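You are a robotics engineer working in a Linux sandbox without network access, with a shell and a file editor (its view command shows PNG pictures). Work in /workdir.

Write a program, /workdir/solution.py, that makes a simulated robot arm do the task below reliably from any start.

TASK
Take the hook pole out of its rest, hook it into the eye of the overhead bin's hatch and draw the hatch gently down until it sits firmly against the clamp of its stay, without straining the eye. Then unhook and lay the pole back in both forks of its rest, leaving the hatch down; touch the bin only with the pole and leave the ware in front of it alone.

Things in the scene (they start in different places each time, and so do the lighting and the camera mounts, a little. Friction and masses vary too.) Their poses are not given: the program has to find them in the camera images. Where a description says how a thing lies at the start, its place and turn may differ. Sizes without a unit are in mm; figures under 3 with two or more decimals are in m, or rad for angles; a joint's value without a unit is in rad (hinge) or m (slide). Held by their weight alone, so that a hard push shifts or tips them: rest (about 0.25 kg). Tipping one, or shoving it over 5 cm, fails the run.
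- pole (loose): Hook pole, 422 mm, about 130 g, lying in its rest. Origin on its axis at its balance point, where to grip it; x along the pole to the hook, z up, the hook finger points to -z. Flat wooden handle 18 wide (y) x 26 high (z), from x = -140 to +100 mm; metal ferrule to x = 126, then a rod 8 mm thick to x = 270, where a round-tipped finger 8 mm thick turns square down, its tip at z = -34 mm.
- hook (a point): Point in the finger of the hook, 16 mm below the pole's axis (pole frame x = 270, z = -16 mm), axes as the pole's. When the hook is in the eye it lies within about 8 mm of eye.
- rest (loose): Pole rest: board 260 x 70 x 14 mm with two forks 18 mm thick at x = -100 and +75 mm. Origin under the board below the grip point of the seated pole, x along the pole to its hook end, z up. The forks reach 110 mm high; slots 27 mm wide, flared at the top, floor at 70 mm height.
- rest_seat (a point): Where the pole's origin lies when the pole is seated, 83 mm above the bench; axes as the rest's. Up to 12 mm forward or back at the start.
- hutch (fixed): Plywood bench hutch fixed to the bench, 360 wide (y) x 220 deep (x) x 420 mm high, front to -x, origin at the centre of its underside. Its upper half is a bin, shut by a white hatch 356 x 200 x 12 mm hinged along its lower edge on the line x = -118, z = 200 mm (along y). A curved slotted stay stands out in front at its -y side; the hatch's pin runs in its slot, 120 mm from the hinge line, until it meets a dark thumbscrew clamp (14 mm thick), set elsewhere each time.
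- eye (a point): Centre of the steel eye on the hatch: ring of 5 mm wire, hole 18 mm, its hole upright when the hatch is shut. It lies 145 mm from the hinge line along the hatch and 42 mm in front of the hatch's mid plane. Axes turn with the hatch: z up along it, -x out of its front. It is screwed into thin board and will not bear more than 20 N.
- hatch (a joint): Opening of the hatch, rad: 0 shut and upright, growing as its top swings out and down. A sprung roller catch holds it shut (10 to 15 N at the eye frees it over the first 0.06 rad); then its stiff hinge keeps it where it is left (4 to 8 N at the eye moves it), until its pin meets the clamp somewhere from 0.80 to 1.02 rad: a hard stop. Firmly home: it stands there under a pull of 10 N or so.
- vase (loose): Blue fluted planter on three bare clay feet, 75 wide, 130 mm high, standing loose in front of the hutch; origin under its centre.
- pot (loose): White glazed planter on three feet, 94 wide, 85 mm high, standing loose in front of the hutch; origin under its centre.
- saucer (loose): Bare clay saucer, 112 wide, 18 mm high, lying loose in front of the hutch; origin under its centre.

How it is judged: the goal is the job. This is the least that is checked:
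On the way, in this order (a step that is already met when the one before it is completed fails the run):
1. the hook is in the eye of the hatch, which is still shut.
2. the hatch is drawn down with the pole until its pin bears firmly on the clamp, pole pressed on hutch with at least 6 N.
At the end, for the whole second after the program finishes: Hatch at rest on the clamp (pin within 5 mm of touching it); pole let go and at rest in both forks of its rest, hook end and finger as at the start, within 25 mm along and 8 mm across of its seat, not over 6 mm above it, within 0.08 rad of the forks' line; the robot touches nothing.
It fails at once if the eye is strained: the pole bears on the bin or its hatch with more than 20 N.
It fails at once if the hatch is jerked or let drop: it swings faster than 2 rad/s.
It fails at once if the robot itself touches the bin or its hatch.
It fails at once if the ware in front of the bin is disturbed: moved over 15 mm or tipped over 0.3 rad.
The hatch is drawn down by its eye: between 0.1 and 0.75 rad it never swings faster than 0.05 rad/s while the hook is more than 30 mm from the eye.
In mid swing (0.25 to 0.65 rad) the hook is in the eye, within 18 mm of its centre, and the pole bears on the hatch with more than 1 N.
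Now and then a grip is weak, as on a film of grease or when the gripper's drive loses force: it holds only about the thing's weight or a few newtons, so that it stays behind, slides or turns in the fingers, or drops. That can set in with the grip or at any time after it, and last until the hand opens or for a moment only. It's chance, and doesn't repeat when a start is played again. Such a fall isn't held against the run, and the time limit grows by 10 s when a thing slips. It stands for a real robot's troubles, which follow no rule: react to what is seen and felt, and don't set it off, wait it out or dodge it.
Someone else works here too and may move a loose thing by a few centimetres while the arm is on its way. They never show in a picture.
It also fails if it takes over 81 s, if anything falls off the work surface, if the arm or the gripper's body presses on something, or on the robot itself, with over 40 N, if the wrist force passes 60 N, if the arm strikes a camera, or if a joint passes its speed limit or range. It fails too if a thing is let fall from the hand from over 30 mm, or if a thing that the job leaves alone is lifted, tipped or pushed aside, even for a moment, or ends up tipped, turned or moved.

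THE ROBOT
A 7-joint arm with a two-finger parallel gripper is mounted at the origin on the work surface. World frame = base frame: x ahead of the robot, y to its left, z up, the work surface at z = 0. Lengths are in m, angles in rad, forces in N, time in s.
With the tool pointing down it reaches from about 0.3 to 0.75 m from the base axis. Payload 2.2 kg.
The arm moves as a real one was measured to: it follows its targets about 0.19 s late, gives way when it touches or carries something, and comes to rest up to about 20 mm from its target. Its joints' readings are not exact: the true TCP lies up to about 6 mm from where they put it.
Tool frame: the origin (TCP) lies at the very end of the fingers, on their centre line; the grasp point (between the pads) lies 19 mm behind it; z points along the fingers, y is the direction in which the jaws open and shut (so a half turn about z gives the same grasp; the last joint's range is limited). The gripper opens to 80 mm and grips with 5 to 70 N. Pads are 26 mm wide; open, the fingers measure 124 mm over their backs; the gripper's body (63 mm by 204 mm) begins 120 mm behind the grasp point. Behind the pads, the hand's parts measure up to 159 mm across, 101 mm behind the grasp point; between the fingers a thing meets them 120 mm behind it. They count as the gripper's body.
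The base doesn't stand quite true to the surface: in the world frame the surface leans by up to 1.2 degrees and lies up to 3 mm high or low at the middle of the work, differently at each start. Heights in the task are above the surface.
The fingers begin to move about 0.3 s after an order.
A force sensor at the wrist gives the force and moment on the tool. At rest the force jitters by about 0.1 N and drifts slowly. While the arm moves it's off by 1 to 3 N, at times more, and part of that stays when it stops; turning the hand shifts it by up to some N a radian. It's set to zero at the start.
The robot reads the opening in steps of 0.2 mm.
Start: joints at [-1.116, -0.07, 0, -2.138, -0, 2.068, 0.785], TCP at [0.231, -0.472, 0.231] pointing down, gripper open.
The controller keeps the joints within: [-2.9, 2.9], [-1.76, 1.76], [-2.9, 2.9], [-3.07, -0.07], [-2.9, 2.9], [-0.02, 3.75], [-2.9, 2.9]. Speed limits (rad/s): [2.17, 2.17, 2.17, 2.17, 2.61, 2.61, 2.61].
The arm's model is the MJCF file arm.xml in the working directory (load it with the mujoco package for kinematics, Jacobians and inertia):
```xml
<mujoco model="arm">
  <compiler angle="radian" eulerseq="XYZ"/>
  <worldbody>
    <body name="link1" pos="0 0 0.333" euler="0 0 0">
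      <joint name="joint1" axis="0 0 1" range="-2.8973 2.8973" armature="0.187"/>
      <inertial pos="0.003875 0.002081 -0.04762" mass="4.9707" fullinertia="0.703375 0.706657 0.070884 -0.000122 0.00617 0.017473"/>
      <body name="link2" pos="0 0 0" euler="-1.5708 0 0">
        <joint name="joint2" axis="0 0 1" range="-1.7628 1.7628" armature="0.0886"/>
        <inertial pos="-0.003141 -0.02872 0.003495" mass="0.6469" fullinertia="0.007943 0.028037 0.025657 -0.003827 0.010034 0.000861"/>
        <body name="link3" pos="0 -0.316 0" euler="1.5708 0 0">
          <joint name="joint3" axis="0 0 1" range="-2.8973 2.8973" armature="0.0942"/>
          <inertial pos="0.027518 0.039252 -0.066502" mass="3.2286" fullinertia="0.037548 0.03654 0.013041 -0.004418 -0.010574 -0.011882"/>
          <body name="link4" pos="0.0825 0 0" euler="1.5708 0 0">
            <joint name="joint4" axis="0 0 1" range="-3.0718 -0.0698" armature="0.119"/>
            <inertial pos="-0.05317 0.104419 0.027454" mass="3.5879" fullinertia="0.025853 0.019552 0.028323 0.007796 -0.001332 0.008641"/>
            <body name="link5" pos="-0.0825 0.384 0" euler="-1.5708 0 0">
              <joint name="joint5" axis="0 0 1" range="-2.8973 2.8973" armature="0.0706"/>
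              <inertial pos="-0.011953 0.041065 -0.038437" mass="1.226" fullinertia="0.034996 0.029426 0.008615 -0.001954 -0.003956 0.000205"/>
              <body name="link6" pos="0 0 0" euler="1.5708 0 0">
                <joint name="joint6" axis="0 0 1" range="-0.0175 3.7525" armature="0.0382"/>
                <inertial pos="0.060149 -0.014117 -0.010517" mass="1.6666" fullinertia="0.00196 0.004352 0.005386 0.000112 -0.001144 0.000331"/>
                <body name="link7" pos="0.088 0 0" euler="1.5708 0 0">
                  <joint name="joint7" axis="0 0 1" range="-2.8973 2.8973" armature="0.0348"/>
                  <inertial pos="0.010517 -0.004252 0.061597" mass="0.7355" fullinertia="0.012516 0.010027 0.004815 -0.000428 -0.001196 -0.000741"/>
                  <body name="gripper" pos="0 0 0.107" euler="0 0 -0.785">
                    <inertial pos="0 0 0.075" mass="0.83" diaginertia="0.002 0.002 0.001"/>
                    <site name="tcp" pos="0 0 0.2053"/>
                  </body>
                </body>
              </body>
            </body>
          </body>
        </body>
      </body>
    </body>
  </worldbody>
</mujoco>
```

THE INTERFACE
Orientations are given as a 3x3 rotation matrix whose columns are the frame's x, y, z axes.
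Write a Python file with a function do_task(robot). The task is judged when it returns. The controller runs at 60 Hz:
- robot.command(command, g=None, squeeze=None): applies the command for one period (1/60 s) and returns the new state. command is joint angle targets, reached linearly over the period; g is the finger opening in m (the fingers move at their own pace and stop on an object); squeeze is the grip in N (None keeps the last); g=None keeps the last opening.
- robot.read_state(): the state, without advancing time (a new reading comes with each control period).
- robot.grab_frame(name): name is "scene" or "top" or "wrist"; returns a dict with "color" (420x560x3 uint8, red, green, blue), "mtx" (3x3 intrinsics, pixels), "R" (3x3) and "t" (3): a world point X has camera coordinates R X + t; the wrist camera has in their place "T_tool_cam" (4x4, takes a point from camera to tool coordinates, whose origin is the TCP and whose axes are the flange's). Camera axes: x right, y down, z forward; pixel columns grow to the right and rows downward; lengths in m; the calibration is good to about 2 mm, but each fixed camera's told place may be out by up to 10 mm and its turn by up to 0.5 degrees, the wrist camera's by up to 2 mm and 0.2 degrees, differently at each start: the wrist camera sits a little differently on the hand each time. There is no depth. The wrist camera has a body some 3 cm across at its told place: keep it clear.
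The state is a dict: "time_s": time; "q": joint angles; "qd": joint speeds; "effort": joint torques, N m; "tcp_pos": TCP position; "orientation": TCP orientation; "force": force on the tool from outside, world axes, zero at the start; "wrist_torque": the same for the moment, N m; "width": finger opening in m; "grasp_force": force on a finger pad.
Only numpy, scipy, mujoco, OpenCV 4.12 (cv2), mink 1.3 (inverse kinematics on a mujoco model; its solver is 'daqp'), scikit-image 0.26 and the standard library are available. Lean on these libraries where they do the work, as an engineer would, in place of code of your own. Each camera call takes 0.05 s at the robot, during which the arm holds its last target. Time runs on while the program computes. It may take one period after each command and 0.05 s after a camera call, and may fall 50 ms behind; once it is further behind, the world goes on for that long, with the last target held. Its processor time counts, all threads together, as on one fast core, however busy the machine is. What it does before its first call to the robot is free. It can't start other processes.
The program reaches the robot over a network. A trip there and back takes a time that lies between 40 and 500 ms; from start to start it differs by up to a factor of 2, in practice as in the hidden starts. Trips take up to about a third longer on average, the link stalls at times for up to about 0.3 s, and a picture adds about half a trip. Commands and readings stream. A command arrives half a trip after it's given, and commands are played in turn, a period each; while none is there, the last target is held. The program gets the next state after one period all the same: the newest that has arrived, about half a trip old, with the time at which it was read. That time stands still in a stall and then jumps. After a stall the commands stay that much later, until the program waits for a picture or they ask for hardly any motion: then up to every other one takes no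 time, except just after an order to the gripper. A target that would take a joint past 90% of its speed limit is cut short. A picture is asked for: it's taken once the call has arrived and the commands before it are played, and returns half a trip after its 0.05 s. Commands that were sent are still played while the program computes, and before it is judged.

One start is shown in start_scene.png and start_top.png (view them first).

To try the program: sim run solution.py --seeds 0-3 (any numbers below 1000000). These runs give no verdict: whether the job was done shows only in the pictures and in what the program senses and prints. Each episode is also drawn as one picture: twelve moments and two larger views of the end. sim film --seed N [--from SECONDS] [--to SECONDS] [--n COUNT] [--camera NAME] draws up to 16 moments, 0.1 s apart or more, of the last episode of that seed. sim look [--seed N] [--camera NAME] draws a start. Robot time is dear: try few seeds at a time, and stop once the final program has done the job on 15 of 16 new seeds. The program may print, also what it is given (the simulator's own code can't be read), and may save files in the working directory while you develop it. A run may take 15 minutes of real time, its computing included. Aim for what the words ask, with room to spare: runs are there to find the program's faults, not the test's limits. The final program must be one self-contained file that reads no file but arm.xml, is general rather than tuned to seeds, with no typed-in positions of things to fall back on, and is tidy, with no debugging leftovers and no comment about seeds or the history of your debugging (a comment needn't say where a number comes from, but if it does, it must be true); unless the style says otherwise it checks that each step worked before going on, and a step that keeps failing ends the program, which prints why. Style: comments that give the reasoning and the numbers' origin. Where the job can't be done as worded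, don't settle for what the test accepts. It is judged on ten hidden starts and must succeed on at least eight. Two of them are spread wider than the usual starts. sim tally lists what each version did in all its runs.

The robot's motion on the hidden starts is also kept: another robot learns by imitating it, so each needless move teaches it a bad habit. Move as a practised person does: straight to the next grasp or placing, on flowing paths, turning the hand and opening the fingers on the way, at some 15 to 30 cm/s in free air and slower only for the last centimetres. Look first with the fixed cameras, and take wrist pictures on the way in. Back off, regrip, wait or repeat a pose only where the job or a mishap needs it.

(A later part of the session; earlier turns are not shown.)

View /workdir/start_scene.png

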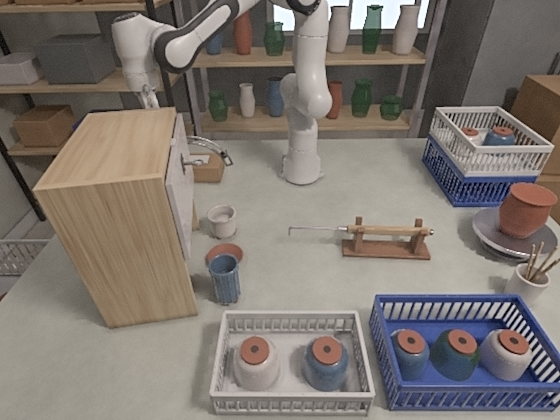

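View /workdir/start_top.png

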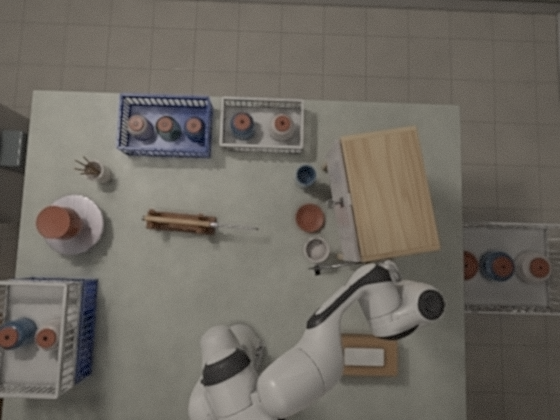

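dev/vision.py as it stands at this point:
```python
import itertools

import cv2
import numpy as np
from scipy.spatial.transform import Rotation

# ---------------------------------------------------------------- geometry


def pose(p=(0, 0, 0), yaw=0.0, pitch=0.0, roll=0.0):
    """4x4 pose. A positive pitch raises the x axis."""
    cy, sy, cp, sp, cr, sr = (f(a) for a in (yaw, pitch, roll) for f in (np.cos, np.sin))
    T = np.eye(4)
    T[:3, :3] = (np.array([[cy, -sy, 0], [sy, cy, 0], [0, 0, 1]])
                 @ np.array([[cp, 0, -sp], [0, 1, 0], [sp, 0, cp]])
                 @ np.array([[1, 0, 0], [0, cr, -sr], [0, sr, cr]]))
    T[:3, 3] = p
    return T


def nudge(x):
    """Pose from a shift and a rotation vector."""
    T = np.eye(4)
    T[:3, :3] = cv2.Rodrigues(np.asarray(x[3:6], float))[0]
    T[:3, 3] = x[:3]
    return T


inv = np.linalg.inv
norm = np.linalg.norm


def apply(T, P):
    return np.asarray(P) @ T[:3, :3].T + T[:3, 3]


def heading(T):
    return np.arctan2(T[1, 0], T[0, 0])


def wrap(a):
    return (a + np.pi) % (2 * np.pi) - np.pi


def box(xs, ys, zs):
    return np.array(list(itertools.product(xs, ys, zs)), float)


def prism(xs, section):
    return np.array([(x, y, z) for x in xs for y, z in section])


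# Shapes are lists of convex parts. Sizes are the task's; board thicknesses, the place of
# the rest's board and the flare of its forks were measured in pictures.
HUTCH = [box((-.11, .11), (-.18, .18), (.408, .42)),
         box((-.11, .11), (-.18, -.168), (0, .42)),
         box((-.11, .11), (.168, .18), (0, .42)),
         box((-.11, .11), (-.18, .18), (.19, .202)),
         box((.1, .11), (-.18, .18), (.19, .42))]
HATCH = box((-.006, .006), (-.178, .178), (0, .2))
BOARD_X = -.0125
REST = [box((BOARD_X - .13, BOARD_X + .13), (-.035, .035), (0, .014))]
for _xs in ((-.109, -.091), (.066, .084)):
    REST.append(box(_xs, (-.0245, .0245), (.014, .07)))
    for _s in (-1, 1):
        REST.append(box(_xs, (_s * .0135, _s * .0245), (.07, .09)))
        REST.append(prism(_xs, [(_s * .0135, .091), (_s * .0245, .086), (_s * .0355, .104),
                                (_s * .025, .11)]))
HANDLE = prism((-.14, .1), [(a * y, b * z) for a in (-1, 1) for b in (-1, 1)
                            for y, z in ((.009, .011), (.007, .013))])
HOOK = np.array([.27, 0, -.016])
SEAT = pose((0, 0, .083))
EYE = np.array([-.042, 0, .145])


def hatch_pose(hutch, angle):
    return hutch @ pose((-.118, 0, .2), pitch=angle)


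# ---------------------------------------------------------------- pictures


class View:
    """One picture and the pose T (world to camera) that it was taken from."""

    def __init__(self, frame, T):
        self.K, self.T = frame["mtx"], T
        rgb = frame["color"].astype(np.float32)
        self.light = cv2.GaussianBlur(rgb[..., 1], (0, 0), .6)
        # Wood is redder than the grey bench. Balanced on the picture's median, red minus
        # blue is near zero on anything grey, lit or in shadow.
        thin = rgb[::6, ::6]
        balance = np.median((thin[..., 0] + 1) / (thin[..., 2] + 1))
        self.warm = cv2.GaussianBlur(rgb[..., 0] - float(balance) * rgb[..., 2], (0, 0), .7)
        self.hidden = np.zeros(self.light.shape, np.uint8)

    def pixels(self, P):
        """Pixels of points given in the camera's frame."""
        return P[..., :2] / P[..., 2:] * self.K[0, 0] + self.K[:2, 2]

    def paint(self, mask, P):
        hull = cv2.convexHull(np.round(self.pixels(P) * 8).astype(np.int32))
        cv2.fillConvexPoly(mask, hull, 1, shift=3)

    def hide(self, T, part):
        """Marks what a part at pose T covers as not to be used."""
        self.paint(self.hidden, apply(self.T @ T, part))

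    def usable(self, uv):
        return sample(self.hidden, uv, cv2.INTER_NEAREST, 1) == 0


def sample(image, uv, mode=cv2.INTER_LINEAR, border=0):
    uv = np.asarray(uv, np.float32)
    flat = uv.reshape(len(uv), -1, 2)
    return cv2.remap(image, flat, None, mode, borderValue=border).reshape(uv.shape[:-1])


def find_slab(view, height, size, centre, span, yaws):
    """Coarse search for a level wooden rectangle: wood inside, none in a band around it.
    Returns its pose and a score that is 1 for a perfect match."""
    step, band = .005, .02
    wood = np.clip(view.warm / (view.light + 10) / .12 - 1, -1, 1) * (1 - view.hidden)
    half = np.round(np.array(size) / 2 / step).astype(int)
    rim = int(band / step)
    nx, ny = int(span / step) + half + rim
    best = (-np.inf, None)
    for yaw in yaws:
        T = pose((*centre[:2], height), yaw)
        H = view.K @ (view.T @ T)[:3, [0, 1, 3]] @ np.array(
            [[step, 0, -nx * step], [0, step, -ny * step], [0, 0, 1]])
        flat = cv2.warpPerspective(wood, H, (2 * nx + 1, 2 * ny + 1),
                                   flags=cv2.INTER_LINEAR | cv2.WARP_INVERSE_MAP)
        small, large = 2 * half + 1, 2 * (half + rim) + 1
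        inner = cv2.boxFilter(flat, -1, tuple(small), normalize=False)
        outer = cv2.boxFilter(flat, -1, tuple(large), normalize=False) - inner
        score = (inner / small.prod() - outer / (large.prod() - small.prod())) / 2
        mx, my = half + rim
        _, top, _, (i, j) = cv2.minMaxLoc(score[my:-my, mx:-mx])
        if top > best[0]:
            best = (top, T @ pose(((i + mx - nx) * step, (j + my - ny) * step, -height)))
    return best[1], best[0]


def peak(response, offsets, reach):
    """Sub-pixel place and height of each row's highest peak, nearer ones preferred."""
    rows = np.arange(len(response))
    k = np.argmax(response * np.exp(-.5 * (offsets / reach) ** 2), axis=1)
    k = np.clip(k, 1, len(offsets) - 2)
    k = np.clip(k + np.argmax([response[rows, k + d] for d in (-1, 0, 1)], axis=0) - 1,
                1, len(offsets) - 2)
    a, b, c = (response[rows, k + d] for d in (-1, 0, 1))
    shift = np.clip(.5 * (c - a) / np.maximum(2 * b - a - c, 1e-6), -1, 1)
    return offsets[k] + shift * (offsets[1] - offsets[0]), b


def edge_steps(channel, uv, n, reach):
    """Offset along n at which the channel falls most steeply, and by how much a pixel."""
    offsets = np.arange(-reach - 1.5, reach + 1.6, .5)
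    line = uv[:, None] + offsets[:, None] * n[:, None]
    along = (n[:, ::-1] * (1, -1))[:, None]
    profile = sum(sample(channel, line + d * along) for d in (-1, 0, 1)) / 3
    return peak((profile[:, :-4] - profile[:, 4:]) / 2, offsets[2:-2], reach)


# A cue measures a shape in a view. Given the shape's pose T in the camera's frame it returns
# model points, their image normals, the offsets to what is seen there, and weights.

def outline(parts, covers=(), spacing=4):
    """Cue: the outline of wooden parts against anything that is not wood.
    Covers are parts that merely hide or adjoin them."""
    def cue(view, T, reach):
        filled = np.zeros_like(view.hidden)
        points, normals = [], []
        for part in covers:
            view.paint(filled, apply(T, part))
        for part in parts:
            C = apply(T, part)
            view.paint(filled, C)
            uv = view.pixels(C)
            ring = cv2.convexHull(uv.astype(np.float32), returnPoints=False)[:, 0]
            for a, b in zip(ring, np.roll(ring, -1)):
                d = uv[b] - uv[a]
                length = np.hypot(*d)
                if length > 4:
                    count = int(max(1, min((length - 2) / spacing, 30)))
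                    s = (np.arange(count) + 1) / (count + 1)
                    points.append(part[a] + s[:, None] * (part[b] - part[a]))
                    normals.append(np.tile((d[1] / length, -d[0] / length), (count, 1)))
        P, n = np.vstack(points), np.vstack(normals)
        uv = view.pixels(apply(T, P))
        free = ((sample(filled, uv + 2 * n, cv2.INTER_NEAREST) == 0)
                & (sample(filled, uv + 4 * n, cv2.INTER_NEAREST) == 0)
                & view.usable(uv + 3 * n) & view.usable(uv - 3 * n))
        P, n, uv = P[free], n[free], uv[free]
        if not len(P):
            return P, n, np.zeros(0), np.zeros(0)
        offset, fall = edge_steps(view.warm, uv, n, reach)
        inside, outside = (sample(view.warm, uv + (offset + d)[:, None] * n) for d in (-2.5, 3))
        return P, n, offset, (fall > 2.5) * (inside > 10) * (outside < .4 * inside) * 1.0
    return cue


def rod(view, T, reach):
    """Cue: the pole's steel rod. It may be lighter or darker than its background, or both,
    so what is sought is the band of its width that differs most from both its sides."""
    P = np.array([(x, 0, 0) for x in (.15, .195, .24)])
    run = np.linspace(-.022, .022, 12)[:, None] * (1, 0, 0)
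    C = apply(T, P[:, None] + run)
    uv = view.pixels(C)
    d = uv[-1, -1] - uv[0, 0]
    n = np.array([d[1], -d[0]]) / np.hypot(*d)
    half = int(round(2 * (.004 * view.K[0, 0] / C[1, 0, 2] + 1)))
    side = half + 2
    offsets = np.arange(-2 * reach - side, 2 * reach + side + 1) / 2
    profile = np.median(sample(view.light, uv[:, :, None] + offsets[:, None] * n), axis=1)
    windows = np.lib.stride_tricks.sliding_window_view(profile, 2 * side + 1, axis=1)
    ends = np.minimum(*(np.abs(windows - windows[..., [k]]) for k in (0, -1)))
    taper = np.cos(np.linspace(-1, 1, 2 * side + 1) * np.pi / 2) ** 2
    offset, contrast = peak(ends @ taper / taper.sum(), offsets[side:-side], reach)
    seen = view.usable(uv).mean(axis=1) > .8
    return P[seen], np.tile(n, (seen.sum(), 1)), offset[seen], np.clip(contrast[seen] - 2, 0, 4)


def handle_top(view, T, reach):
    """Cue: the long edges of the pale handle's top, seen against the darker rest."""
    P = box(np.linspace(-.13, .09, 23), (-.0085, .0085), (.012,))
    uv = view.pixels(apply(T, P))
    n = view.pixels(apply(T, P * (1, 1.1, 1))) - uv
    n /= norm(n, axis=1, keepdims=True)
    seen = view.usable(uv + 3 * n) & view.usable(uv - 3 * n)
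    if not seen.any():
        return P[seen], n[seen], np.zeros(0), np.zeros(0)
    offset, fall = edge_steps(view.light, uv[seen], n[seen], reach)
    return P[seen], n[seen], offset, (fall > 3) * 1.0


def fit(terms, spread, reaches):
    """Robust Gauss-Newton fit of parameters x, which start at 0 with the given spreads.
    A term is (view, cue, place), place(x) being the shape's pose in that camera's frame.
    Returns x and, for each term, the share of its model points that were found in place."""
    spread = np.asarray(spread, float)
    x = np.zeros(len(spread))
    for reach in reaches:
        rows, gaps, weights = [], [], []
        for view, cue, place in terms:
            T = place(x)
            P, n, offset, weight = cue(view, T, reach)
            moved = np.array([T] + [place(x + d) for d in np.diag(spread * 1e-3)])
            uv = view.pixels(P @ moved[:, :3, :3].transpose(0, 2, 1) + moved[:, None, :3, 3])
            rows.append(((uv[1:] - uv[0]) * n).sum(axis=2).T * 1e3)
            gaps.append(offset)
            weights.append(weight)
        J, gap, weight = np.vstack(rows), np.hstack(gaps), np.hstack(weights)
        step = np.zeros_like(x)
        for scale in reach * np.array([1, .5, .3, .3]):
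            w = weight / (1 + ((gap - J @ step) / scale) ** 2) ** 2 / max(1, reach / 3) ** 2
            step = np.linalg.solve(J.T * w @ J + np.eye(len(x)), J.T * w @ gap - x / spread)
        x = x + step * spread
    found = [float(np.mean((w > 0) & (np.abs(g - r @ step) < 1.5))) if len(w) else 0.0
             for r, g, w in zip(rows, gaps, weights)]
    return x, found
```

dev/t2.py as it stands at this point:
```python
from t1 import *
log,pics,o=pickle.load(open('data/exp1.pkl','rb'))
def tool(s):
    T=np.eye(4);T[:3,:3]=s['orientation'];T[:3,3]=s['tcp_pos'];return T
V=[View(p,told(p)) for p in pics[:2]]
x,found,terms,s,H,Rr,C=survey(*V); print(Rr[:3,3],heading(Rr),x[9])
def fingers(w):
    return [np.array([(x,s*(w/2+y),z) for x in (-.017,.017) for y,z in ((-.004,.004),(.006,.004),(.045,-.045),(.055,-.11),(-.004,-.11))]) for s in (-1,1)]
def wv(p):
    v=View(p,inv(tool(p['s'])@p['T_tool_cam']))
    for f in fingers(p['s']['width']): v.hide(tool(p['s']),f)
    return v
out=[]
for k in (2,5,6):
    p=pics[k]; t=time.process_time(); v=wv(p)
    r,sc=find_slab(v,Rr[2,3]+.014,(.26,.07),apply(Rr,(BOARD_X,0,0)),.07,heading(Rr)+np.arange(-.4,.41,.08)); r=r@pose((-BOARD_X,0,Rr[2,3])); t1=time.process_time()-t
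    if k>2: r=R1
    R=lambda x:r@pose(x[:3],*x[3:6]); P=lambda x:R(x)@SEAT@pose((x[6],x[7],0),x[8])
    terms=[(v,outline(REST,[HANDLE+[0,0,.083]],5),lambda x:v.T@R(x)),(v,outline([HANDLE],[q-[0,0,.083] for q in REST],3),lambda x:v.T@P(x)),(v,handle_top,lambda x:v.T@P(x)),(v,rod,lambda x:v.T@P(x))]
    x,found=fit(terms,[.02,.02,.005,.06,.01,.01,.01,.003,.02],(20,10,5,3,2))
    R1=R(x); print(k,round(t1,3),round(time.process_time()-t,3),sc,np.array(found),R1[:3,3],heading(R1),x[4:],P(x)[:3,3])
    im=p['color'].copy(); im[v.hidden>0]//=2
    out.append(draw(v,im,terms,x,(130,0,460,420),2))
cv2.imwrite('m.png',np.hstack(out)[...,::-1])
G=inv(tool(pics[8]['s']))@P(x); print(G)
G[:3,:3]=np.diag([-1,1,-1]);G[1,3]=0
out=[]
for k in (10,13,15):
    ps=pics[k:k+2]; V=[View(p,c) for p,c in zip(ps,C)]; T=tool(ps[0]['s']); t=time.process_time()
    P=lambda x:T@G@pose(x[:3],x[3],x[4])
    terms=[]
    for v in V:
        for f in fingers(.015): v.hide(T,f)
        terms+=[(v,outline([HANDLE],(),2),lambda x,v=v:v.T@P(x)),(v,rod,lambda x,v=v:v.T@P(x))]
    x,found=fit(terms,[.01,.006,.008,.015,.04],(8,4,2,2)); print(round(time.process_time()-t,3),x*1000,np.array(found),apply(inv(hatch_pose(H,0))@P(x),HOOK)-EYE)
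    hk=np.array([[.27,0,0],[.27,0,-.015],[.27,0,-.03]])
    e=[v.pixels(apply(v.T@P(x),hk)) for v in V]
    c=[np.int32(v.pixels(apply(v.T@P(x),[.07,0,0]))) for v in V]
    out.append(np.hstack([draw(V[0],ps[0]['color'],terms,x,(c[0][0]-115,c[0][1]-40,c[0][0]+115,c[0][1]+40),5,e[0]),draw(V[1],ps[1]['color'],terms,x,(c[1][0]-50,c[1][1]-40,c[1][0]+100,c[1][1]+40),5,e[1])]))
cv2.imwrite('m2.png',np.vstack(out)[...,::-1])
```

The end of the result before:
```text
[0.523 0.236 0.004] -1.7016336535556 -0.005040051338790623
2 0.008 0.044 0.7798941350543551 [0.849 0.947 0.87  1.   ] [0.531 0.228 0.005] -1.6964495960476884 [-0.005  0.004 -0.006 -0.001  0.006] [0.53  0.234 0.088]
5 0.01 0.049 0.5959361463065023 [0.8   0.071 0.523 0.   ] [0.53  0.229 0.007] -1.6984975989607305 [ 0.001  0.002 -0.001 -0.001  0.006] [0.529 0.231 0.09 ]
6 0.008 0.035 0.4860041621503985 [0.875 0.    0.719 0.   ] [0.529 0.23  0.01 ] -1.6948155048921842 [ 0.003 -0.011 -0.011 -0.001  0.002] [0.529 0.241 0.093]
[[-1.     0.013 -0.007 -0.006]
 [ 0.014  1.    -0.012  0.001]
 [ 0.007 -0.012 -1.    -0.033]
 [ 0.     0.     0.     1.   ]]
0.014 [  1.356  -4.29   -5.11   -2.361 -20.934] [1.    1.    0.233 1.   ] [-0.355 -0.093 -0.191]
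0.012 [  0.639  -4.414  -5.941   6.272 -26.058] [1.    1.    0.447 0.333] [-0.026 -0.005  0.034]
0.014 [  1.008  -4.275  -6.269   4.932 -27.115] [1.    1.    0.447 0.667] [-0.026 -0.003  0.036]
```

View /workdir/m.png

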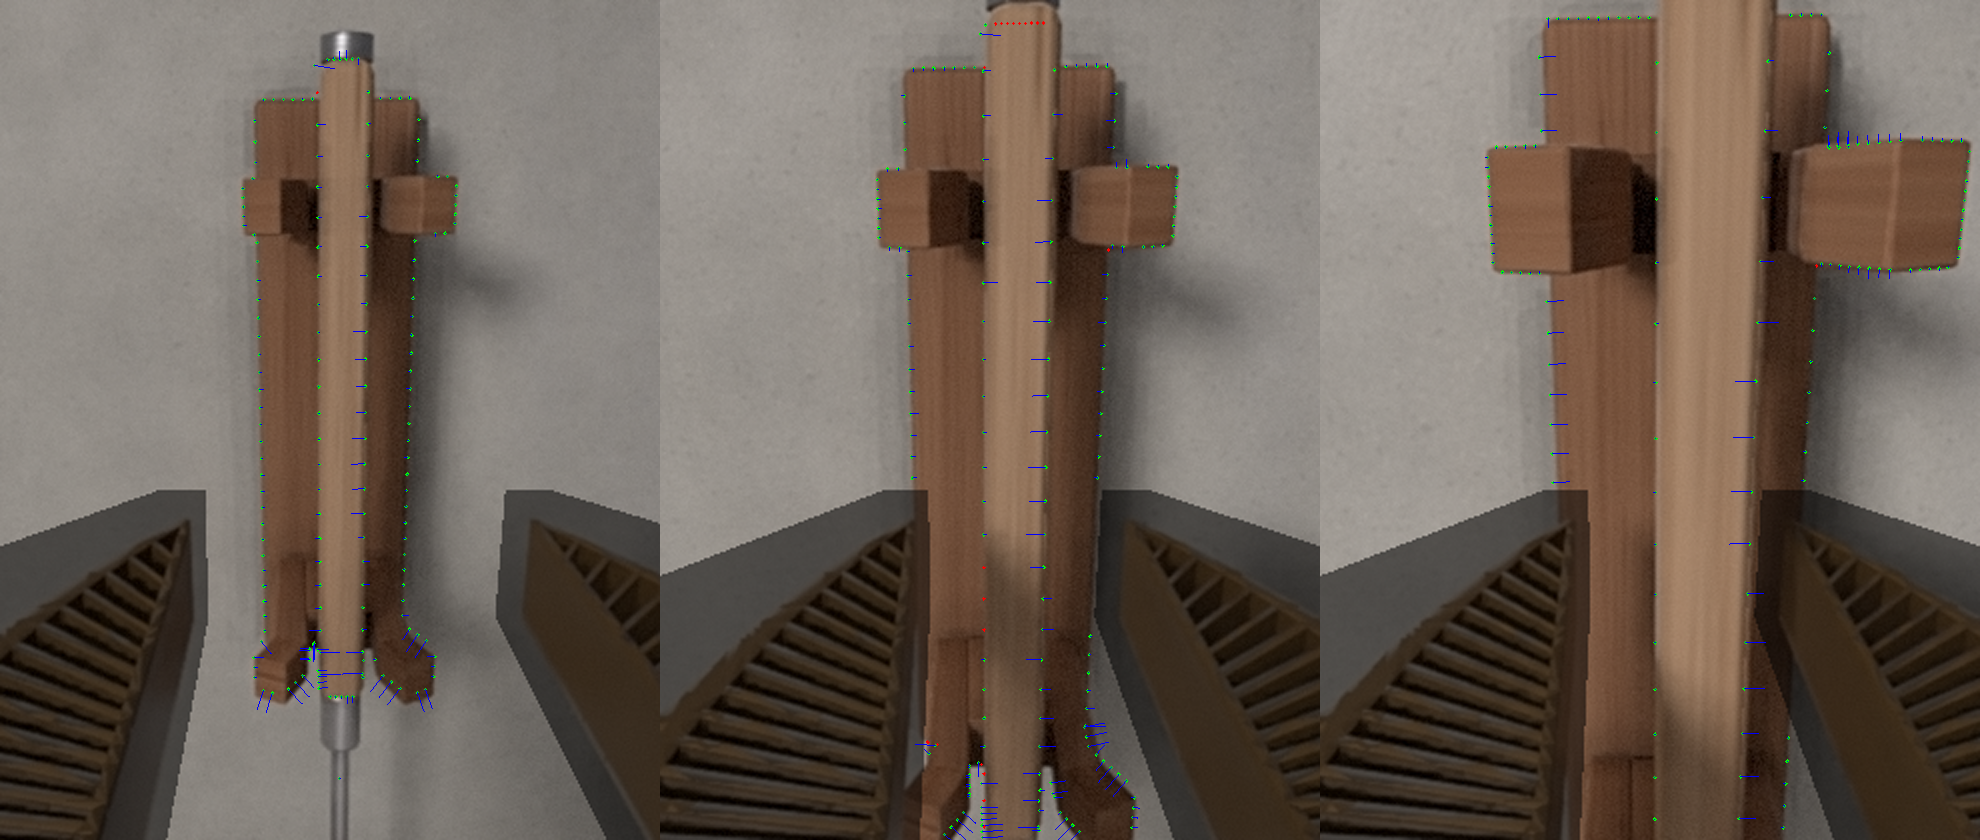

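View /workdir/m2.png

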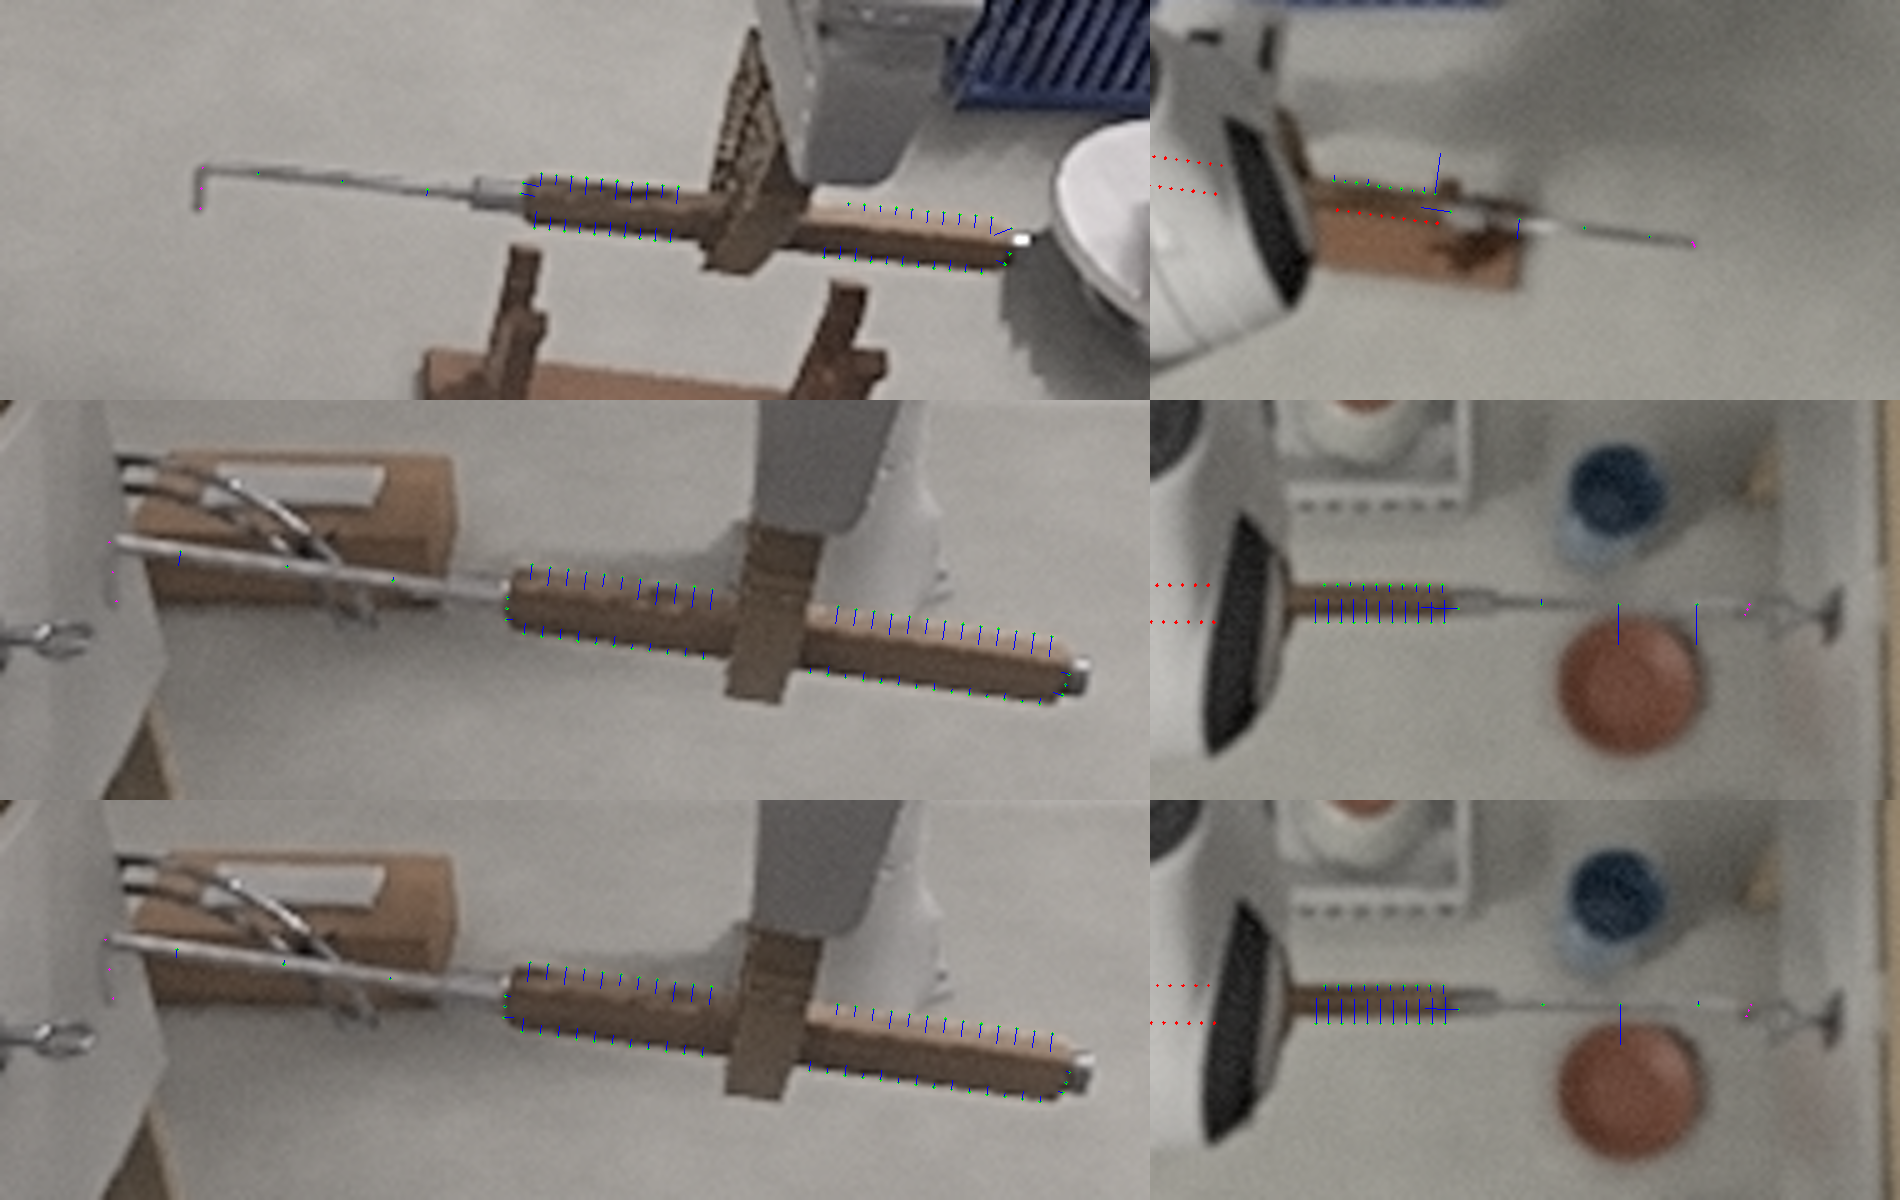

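```bash
cd /workdir; python - <<'E'
s=open('dev/vision.py').read()
a=s.index('def edge_steps'); b=s.index('# A cue measures')
s=s[:a]+'''def falls(channel, uv, n, reach):
    """Offsets along the normals n, and how steeply the channel falls at each."""
    offsets = np.arange(-reach - 1.5, reach + 1.6, .5)
    line = uv[:, None] + offsets[:, None] * n[:, None]
    along = (n[:, ::-1] * (1, -1))[:, None]
    profile = sum(sample(channel, line + d * along) for d in (-1, 0, 1)) / 3
    return (profile[:, :-4] - profile[:, 4:]) / 2, offsets[2:-2]


'''+s[b:]
s=s.replace('''        offset, fall = edge_steps(view.warm, uv, n, reach)
''','''        # Colour says that an edge is wood's; brightness helps to place it on a shaded face.
        warm, offsets = falls(view.warm, uv, n, reach)
        light, _ = falls(view.light, uv, n, reach)
        offset, fall = peak(np.hypot(warm, light) * np.clip(warm / 2, 0, 1), offsets, reach)
''')
s=s.replace("offset, fall = edge_steps(view.light, uv[seen], n[seen], reach)","offset, fall = peak(*falls(view.light, uv[seen], n[seen], reach), reach)")
open('dev/vision.py','w').write(s)
E
cat > dev/t3.py <<'E'
exec(open('dev/t2.py').read().split('out=[]')[0])
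from scipy.optimize import minimize
def mk(p):
    bx,st,z0,yo,zo,yi,zt=p*1e-3
    R=[box((bx-.13,bx+.13),(-.035,.035),(0,.014))]
    for xs in ((-.109,-.091),(.066,.084)):
        R.append(box(xs,(-st,st),(.014,.07)))
        for s in (-1,1):
            R.append(box(xs,(s*.0135,s*st),(.07,z0)))
            R.append(prism(xs,[(s*.0135,z0),(s*st,z0-.005),(s*yo,zo),(s*yi,zt)]))
    return R
views=[wv(pics[k]) for k in (2,5,6)]
r=pose((.53,.229,.005),-1.697)
def run(p,show=False):
    REST=mk(p)
    R=lambda x:r@pose(x[:3],*x[3:6])
    terms=[(v,outline(REST,[HANDLE*[1.1,1.2,1]+[-.006,0,.083]],4),lambda x,v=v:nudge(x[6:])@v.T@R(x)) for v in views]
    x,f=fit(terms,[.02,.02,.005,.06,.01,.01]+[.001]*3+[.002]*3,(8,4,3))
    o=np.hstack([c(v,pl(x),3)[2] for v,c,pl in terms])
    if show:
        print(R(x)[:3,3],x*1000,f); cv2.imwrite('m.png',np.hstack([draw(v,pics[k]['color'],terms,x,(180,0,460,420),3,reach=3) for v,k in zip(views,(2,5,6))])[...,::-1])
    return np.mean(np.log(1+o**2/.3))
p0=np.array([-12.5,24.5,91,35.5,104,25,110]); print(run(p0))
res=minimize(run,p0,method='Nelder-Mead',options=dict(maxfev=500,initial_simplex=np.vstack([p0,p0+2*np.eye(7)]))); print(res.x,res.fun); run(res.x,True)
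E
python dev/t3.py
```

View /workdir/m.png

```text
[0.525 0.236 0.004] -1.7045864449586676 -0.005227668955634721
0.8909492653661915
[-12.009  21.697  90.767  34.726 108.622  21.163 114.781] 0.41270601199066786
[0.528 0.233 0.006] [ -3.668  -2.057   1.206   1.974 -16.666   0.466   0.005  -0.018   0.019  -8.671   7.618   2.296] [0.9829059829059829, 0.9099099099099099, 0.9739130434782609]
```

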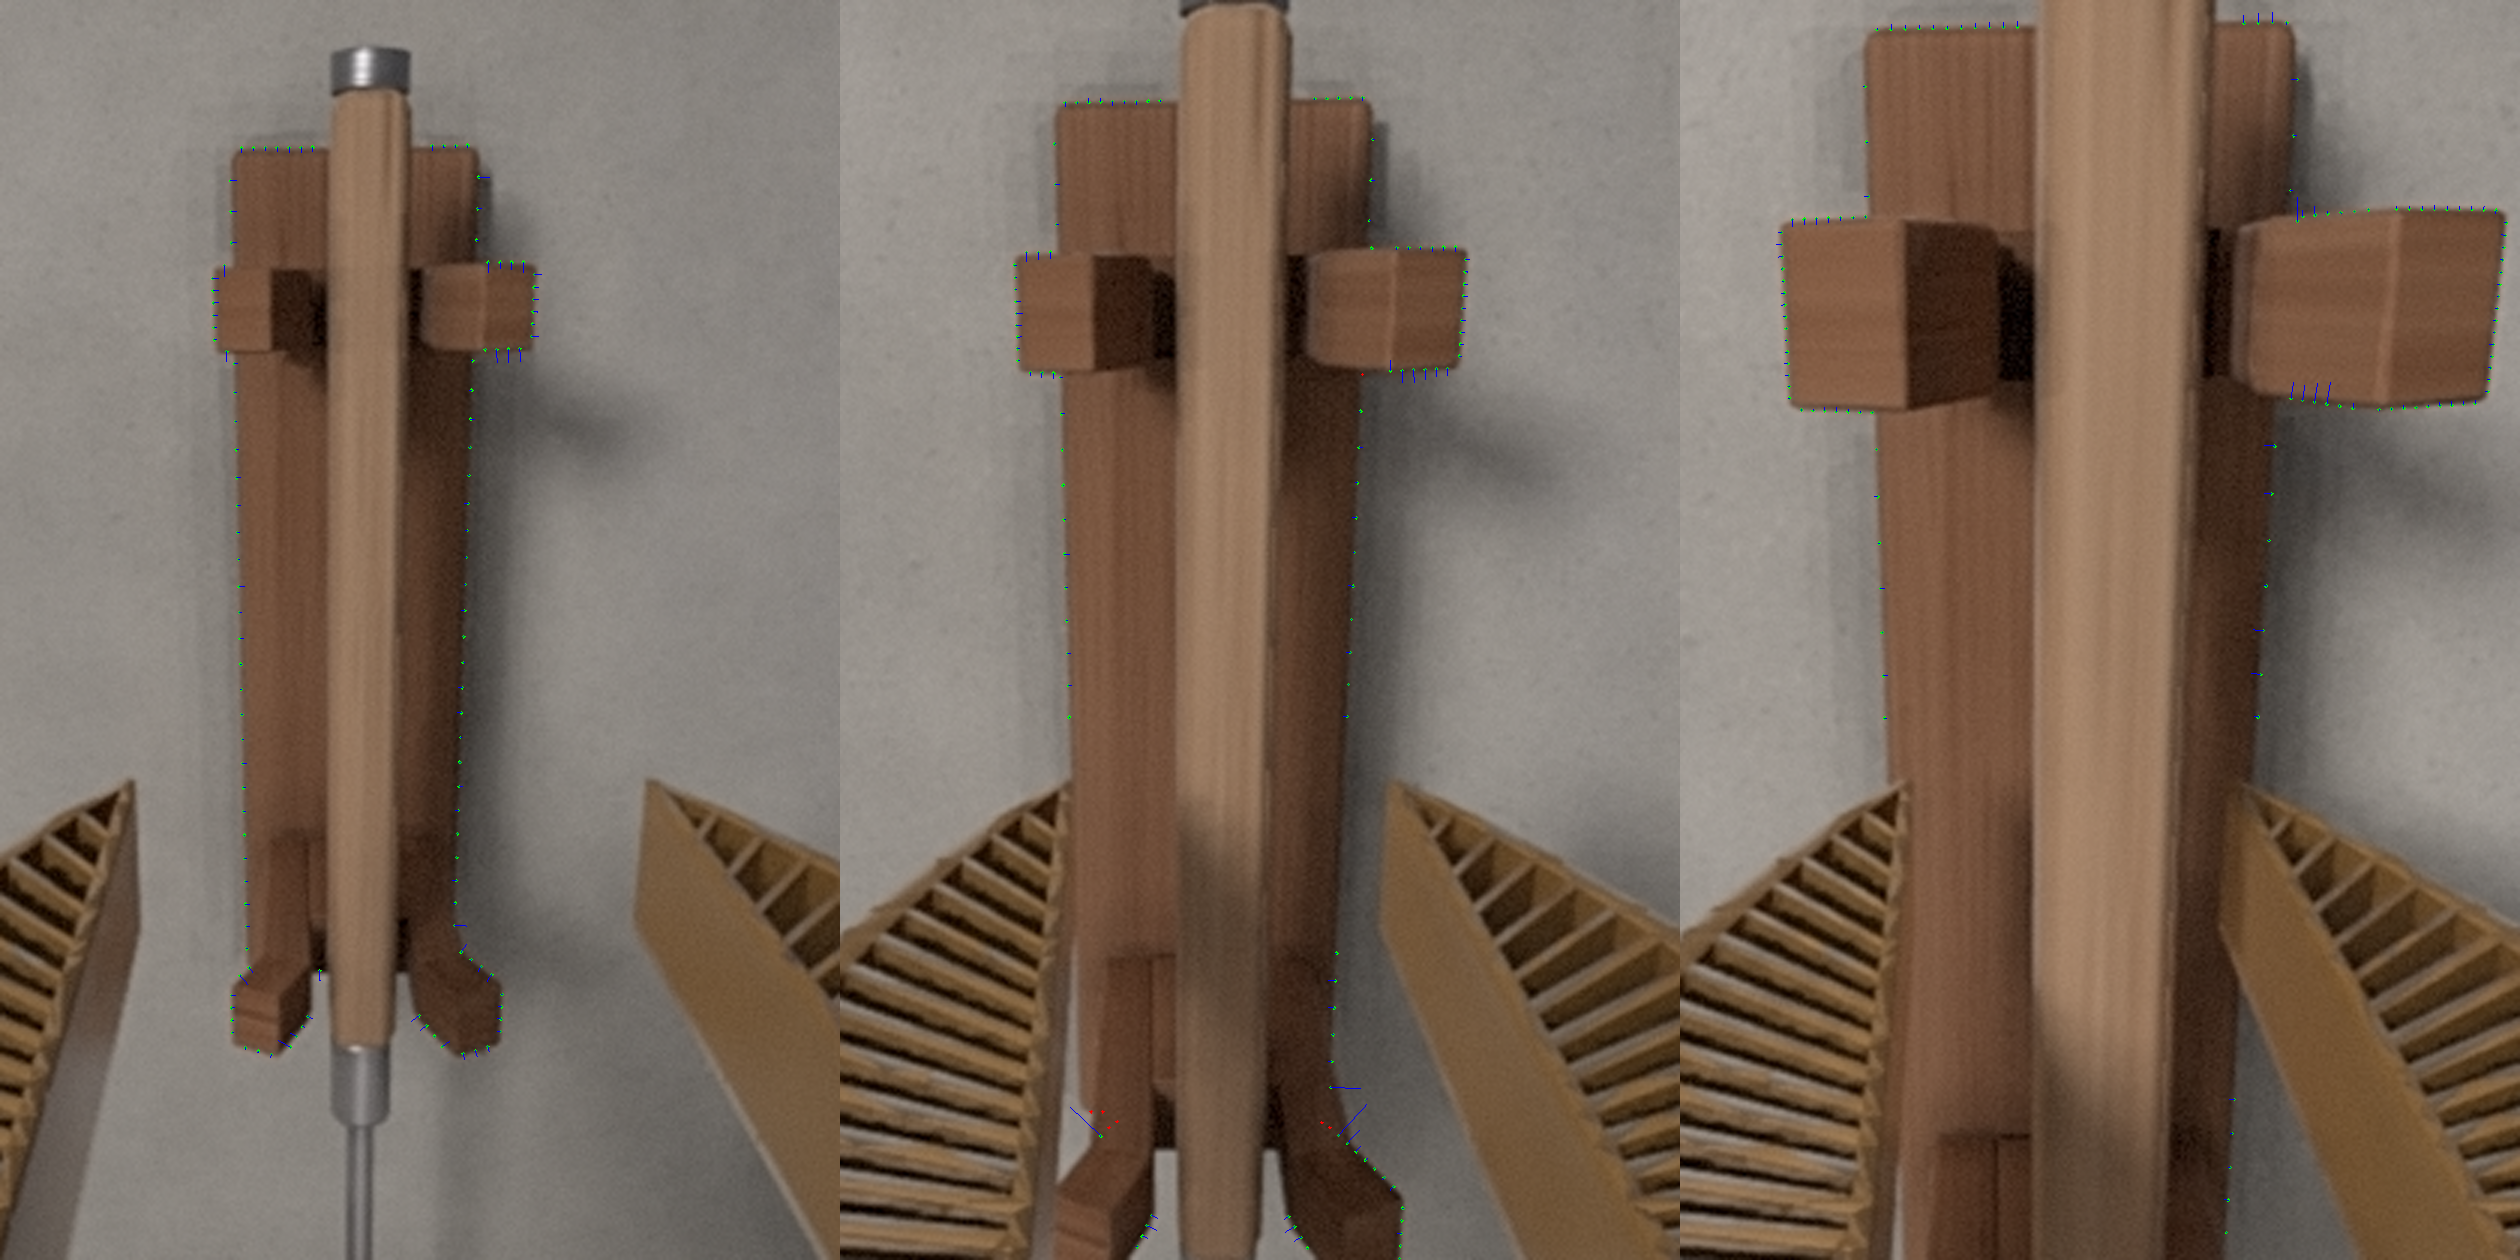

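```bash
cd /workdir; python - <<'E'
s=open('dev/vision.py').read()
a=s.index('for _xs in'); b=s.index('HOOK =')
s=s[:a]+'''for _xs in ((-.109, -.091), (.066, .084)):
    REST.append(box(_xs, (-.023, .023), (.014, .07)))
    for _s in (-1, 1):
        REST.append(box(_xs, (_s * .0135, _s * .023), (.07, .091)))
        REST.append(prism(_xs, [(_s * .0135, .091), (_s * .023, .086), (_s * .035, .107),
                                (_s * .0225, .113)]))
HANDLE = prism((-.14, .1), [(a * y, b * z) for a in (-1, 1) for b in (-1, 1)
                            for y, z in ((.009, .007), (.0072, .0112), (.003, .013))])
'''+s[b:]
s=s.replace("(-.0085, .0085), (.012,))","(-.008, .008), (.01,))")
s=s.replace("def __init__(self, frame, T):","def __init__(self, frame, T, before=None):")
s=s.replace("""        self.hidden = np""","""        # Against an earlier picture from the same camera, thin things stand out from clutter.
        self.fresh = self.light if before is None else self.light - before.light
        self.hidden = np""")
s=s.replace("np.median(sample(view.light, uv[:, :, None]","np.median(sample(view.fresh, uv[:, :, None]")
open('dev/vision.py','w').write(s)
s=open('dev/t2.py').read()
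s=s.replace("V=[View(p,c) for p,c in zip(ps,C)]","V=[View(p,c,View(b,c)) for p,c,b in zip(ps,C,pics)]")
open('dev/t2.py','w').write(s)
E
python dev/t2.py; for g in egl osmesa; do MUJOCO_GL=$g python -c "
import mujoco;print(mujoco.__version__);m=mujoco.MjModel.from_xml_path('arm.xml');r=mujoco.Renderer(m)" 2>&1 | tail -1; done
```

View /workdir/m2.png

```text
[0.525 0.235 0.004] -1.7039069398261228 2.990397043459668e-13
2 0.005 0.029 0.7460190470902899 [0.982 0.846 0.848 1.   ] [0.531 0.228 0.008] -1.6966064931546787 [-0.006  0.007 -0.007 -0.001  0.007] [0.53  0.235 0.091]
5 0.007 0.031 0.6100464105211477 [0.928 0.769 0.652 0.   ] [0.53  0.229 0.008] -1.696912201822285 [ 0.002  0.    -0.006 -0.001  0.01 ] [0.53  0.235 0.091]
6 0.005 0.028 0.5030252754668533 [0.98 0.   1.   0.  ] [0.53  0.23  0.008] -1.693522355038237 [ 0.    -0.001 -0.017 -0.002  0.001] [0.53  0.247 0.091]
[[-1.     0.014 -0.01  -0.001]
 [ 0.014  1.    -0.022  0.001]
 [ 0.01  -0.023 -1.    -0.032]
 [ 0.     0.     0.     1.   ]]
0.01 [  4.967  -1.512  -3.787  -4.015 -17.47 ] [1.   1.   0.22 1.  ] [-0.354 -0.091 -0.19 ]
0.012 [  4.59   -0.376  -4.587  -5.036 -28.043] [0.961 1.    0.455 1.   ] [-0.024 -0.005  0.032]
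0.012 [  5.564  -0.285  -4.681  -4.185 -25.923] [0.961 1.    0.455 1.   ] [-0.023 -0.003  0.035]
AttributeError: 'NoneType' object has no attribute 'eglQueryString'
AttributeError: 'NoneType' object has no attribute 'glGetError'
```

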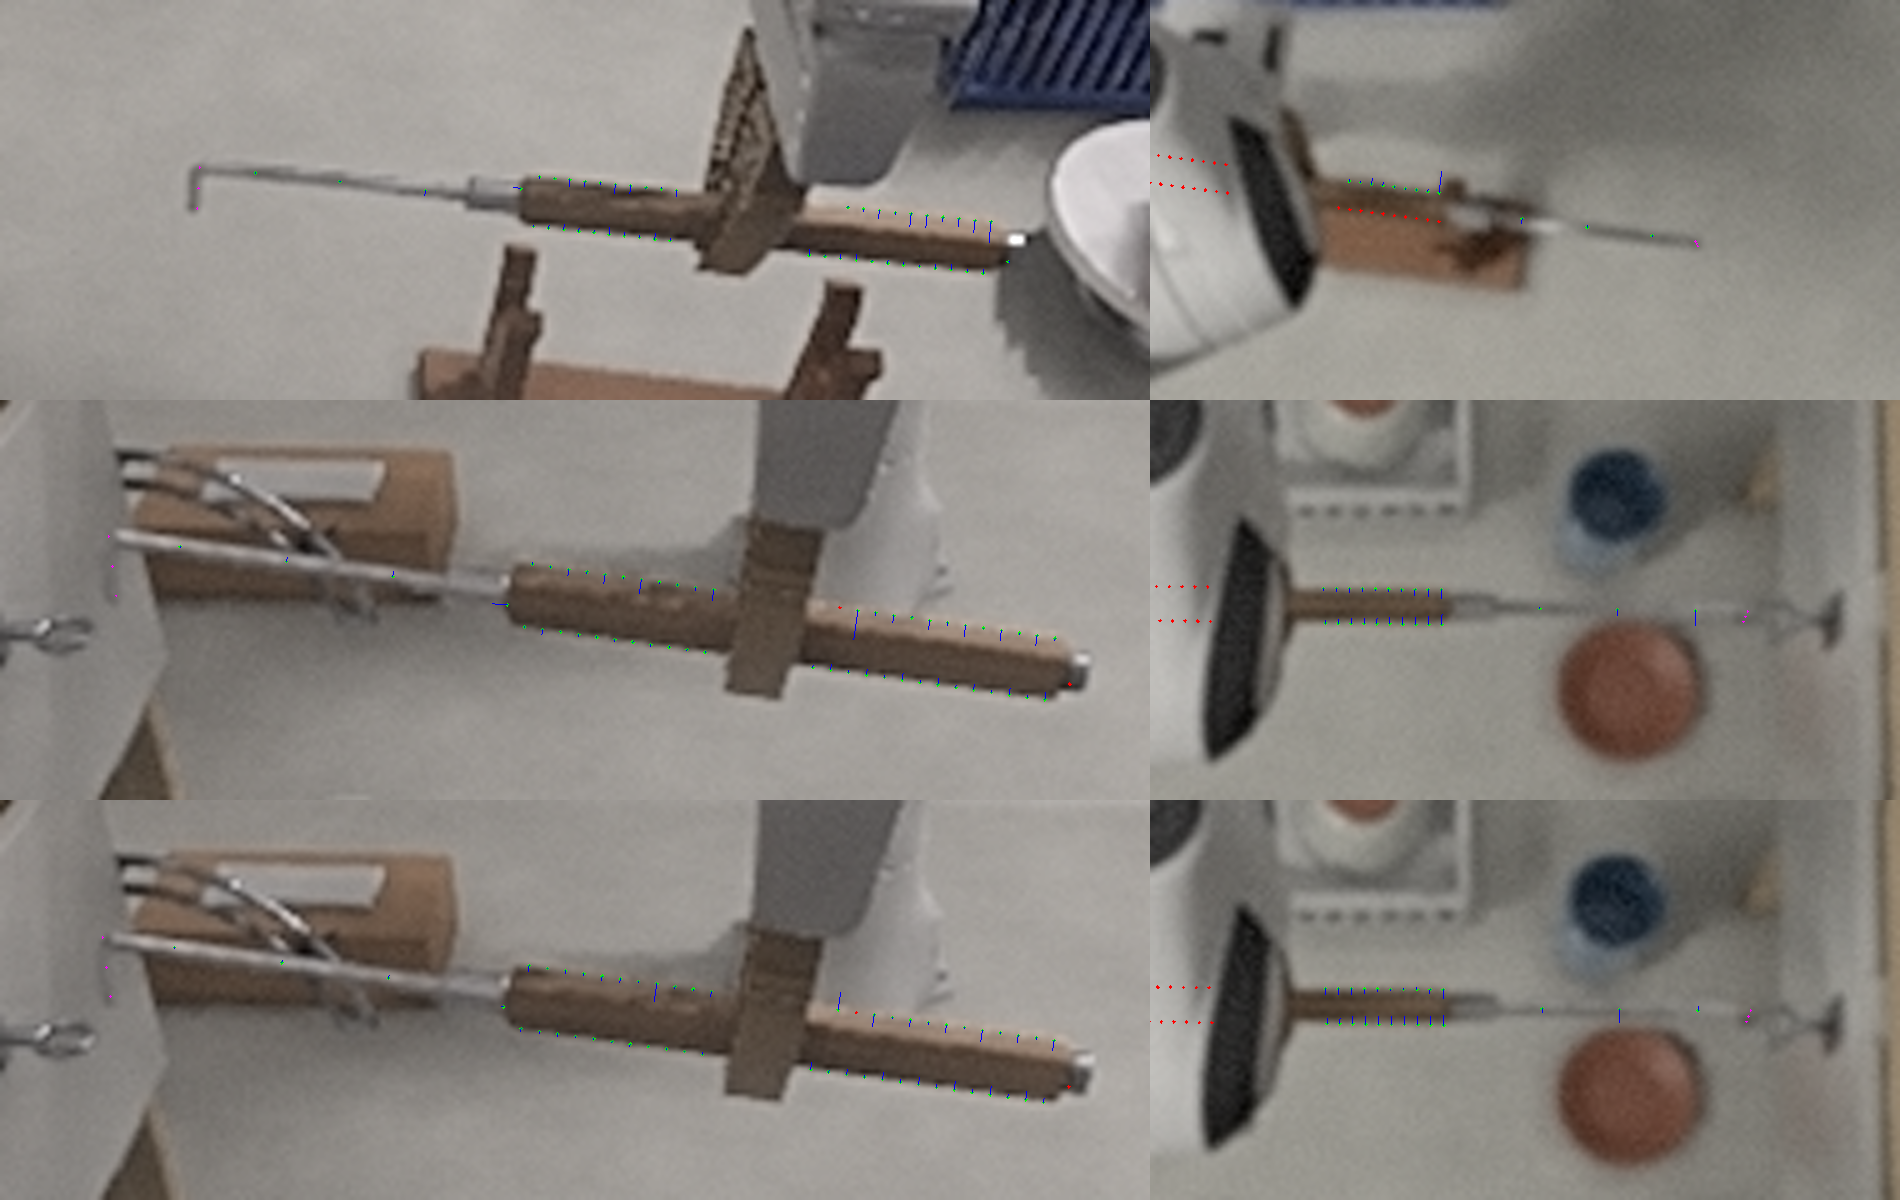

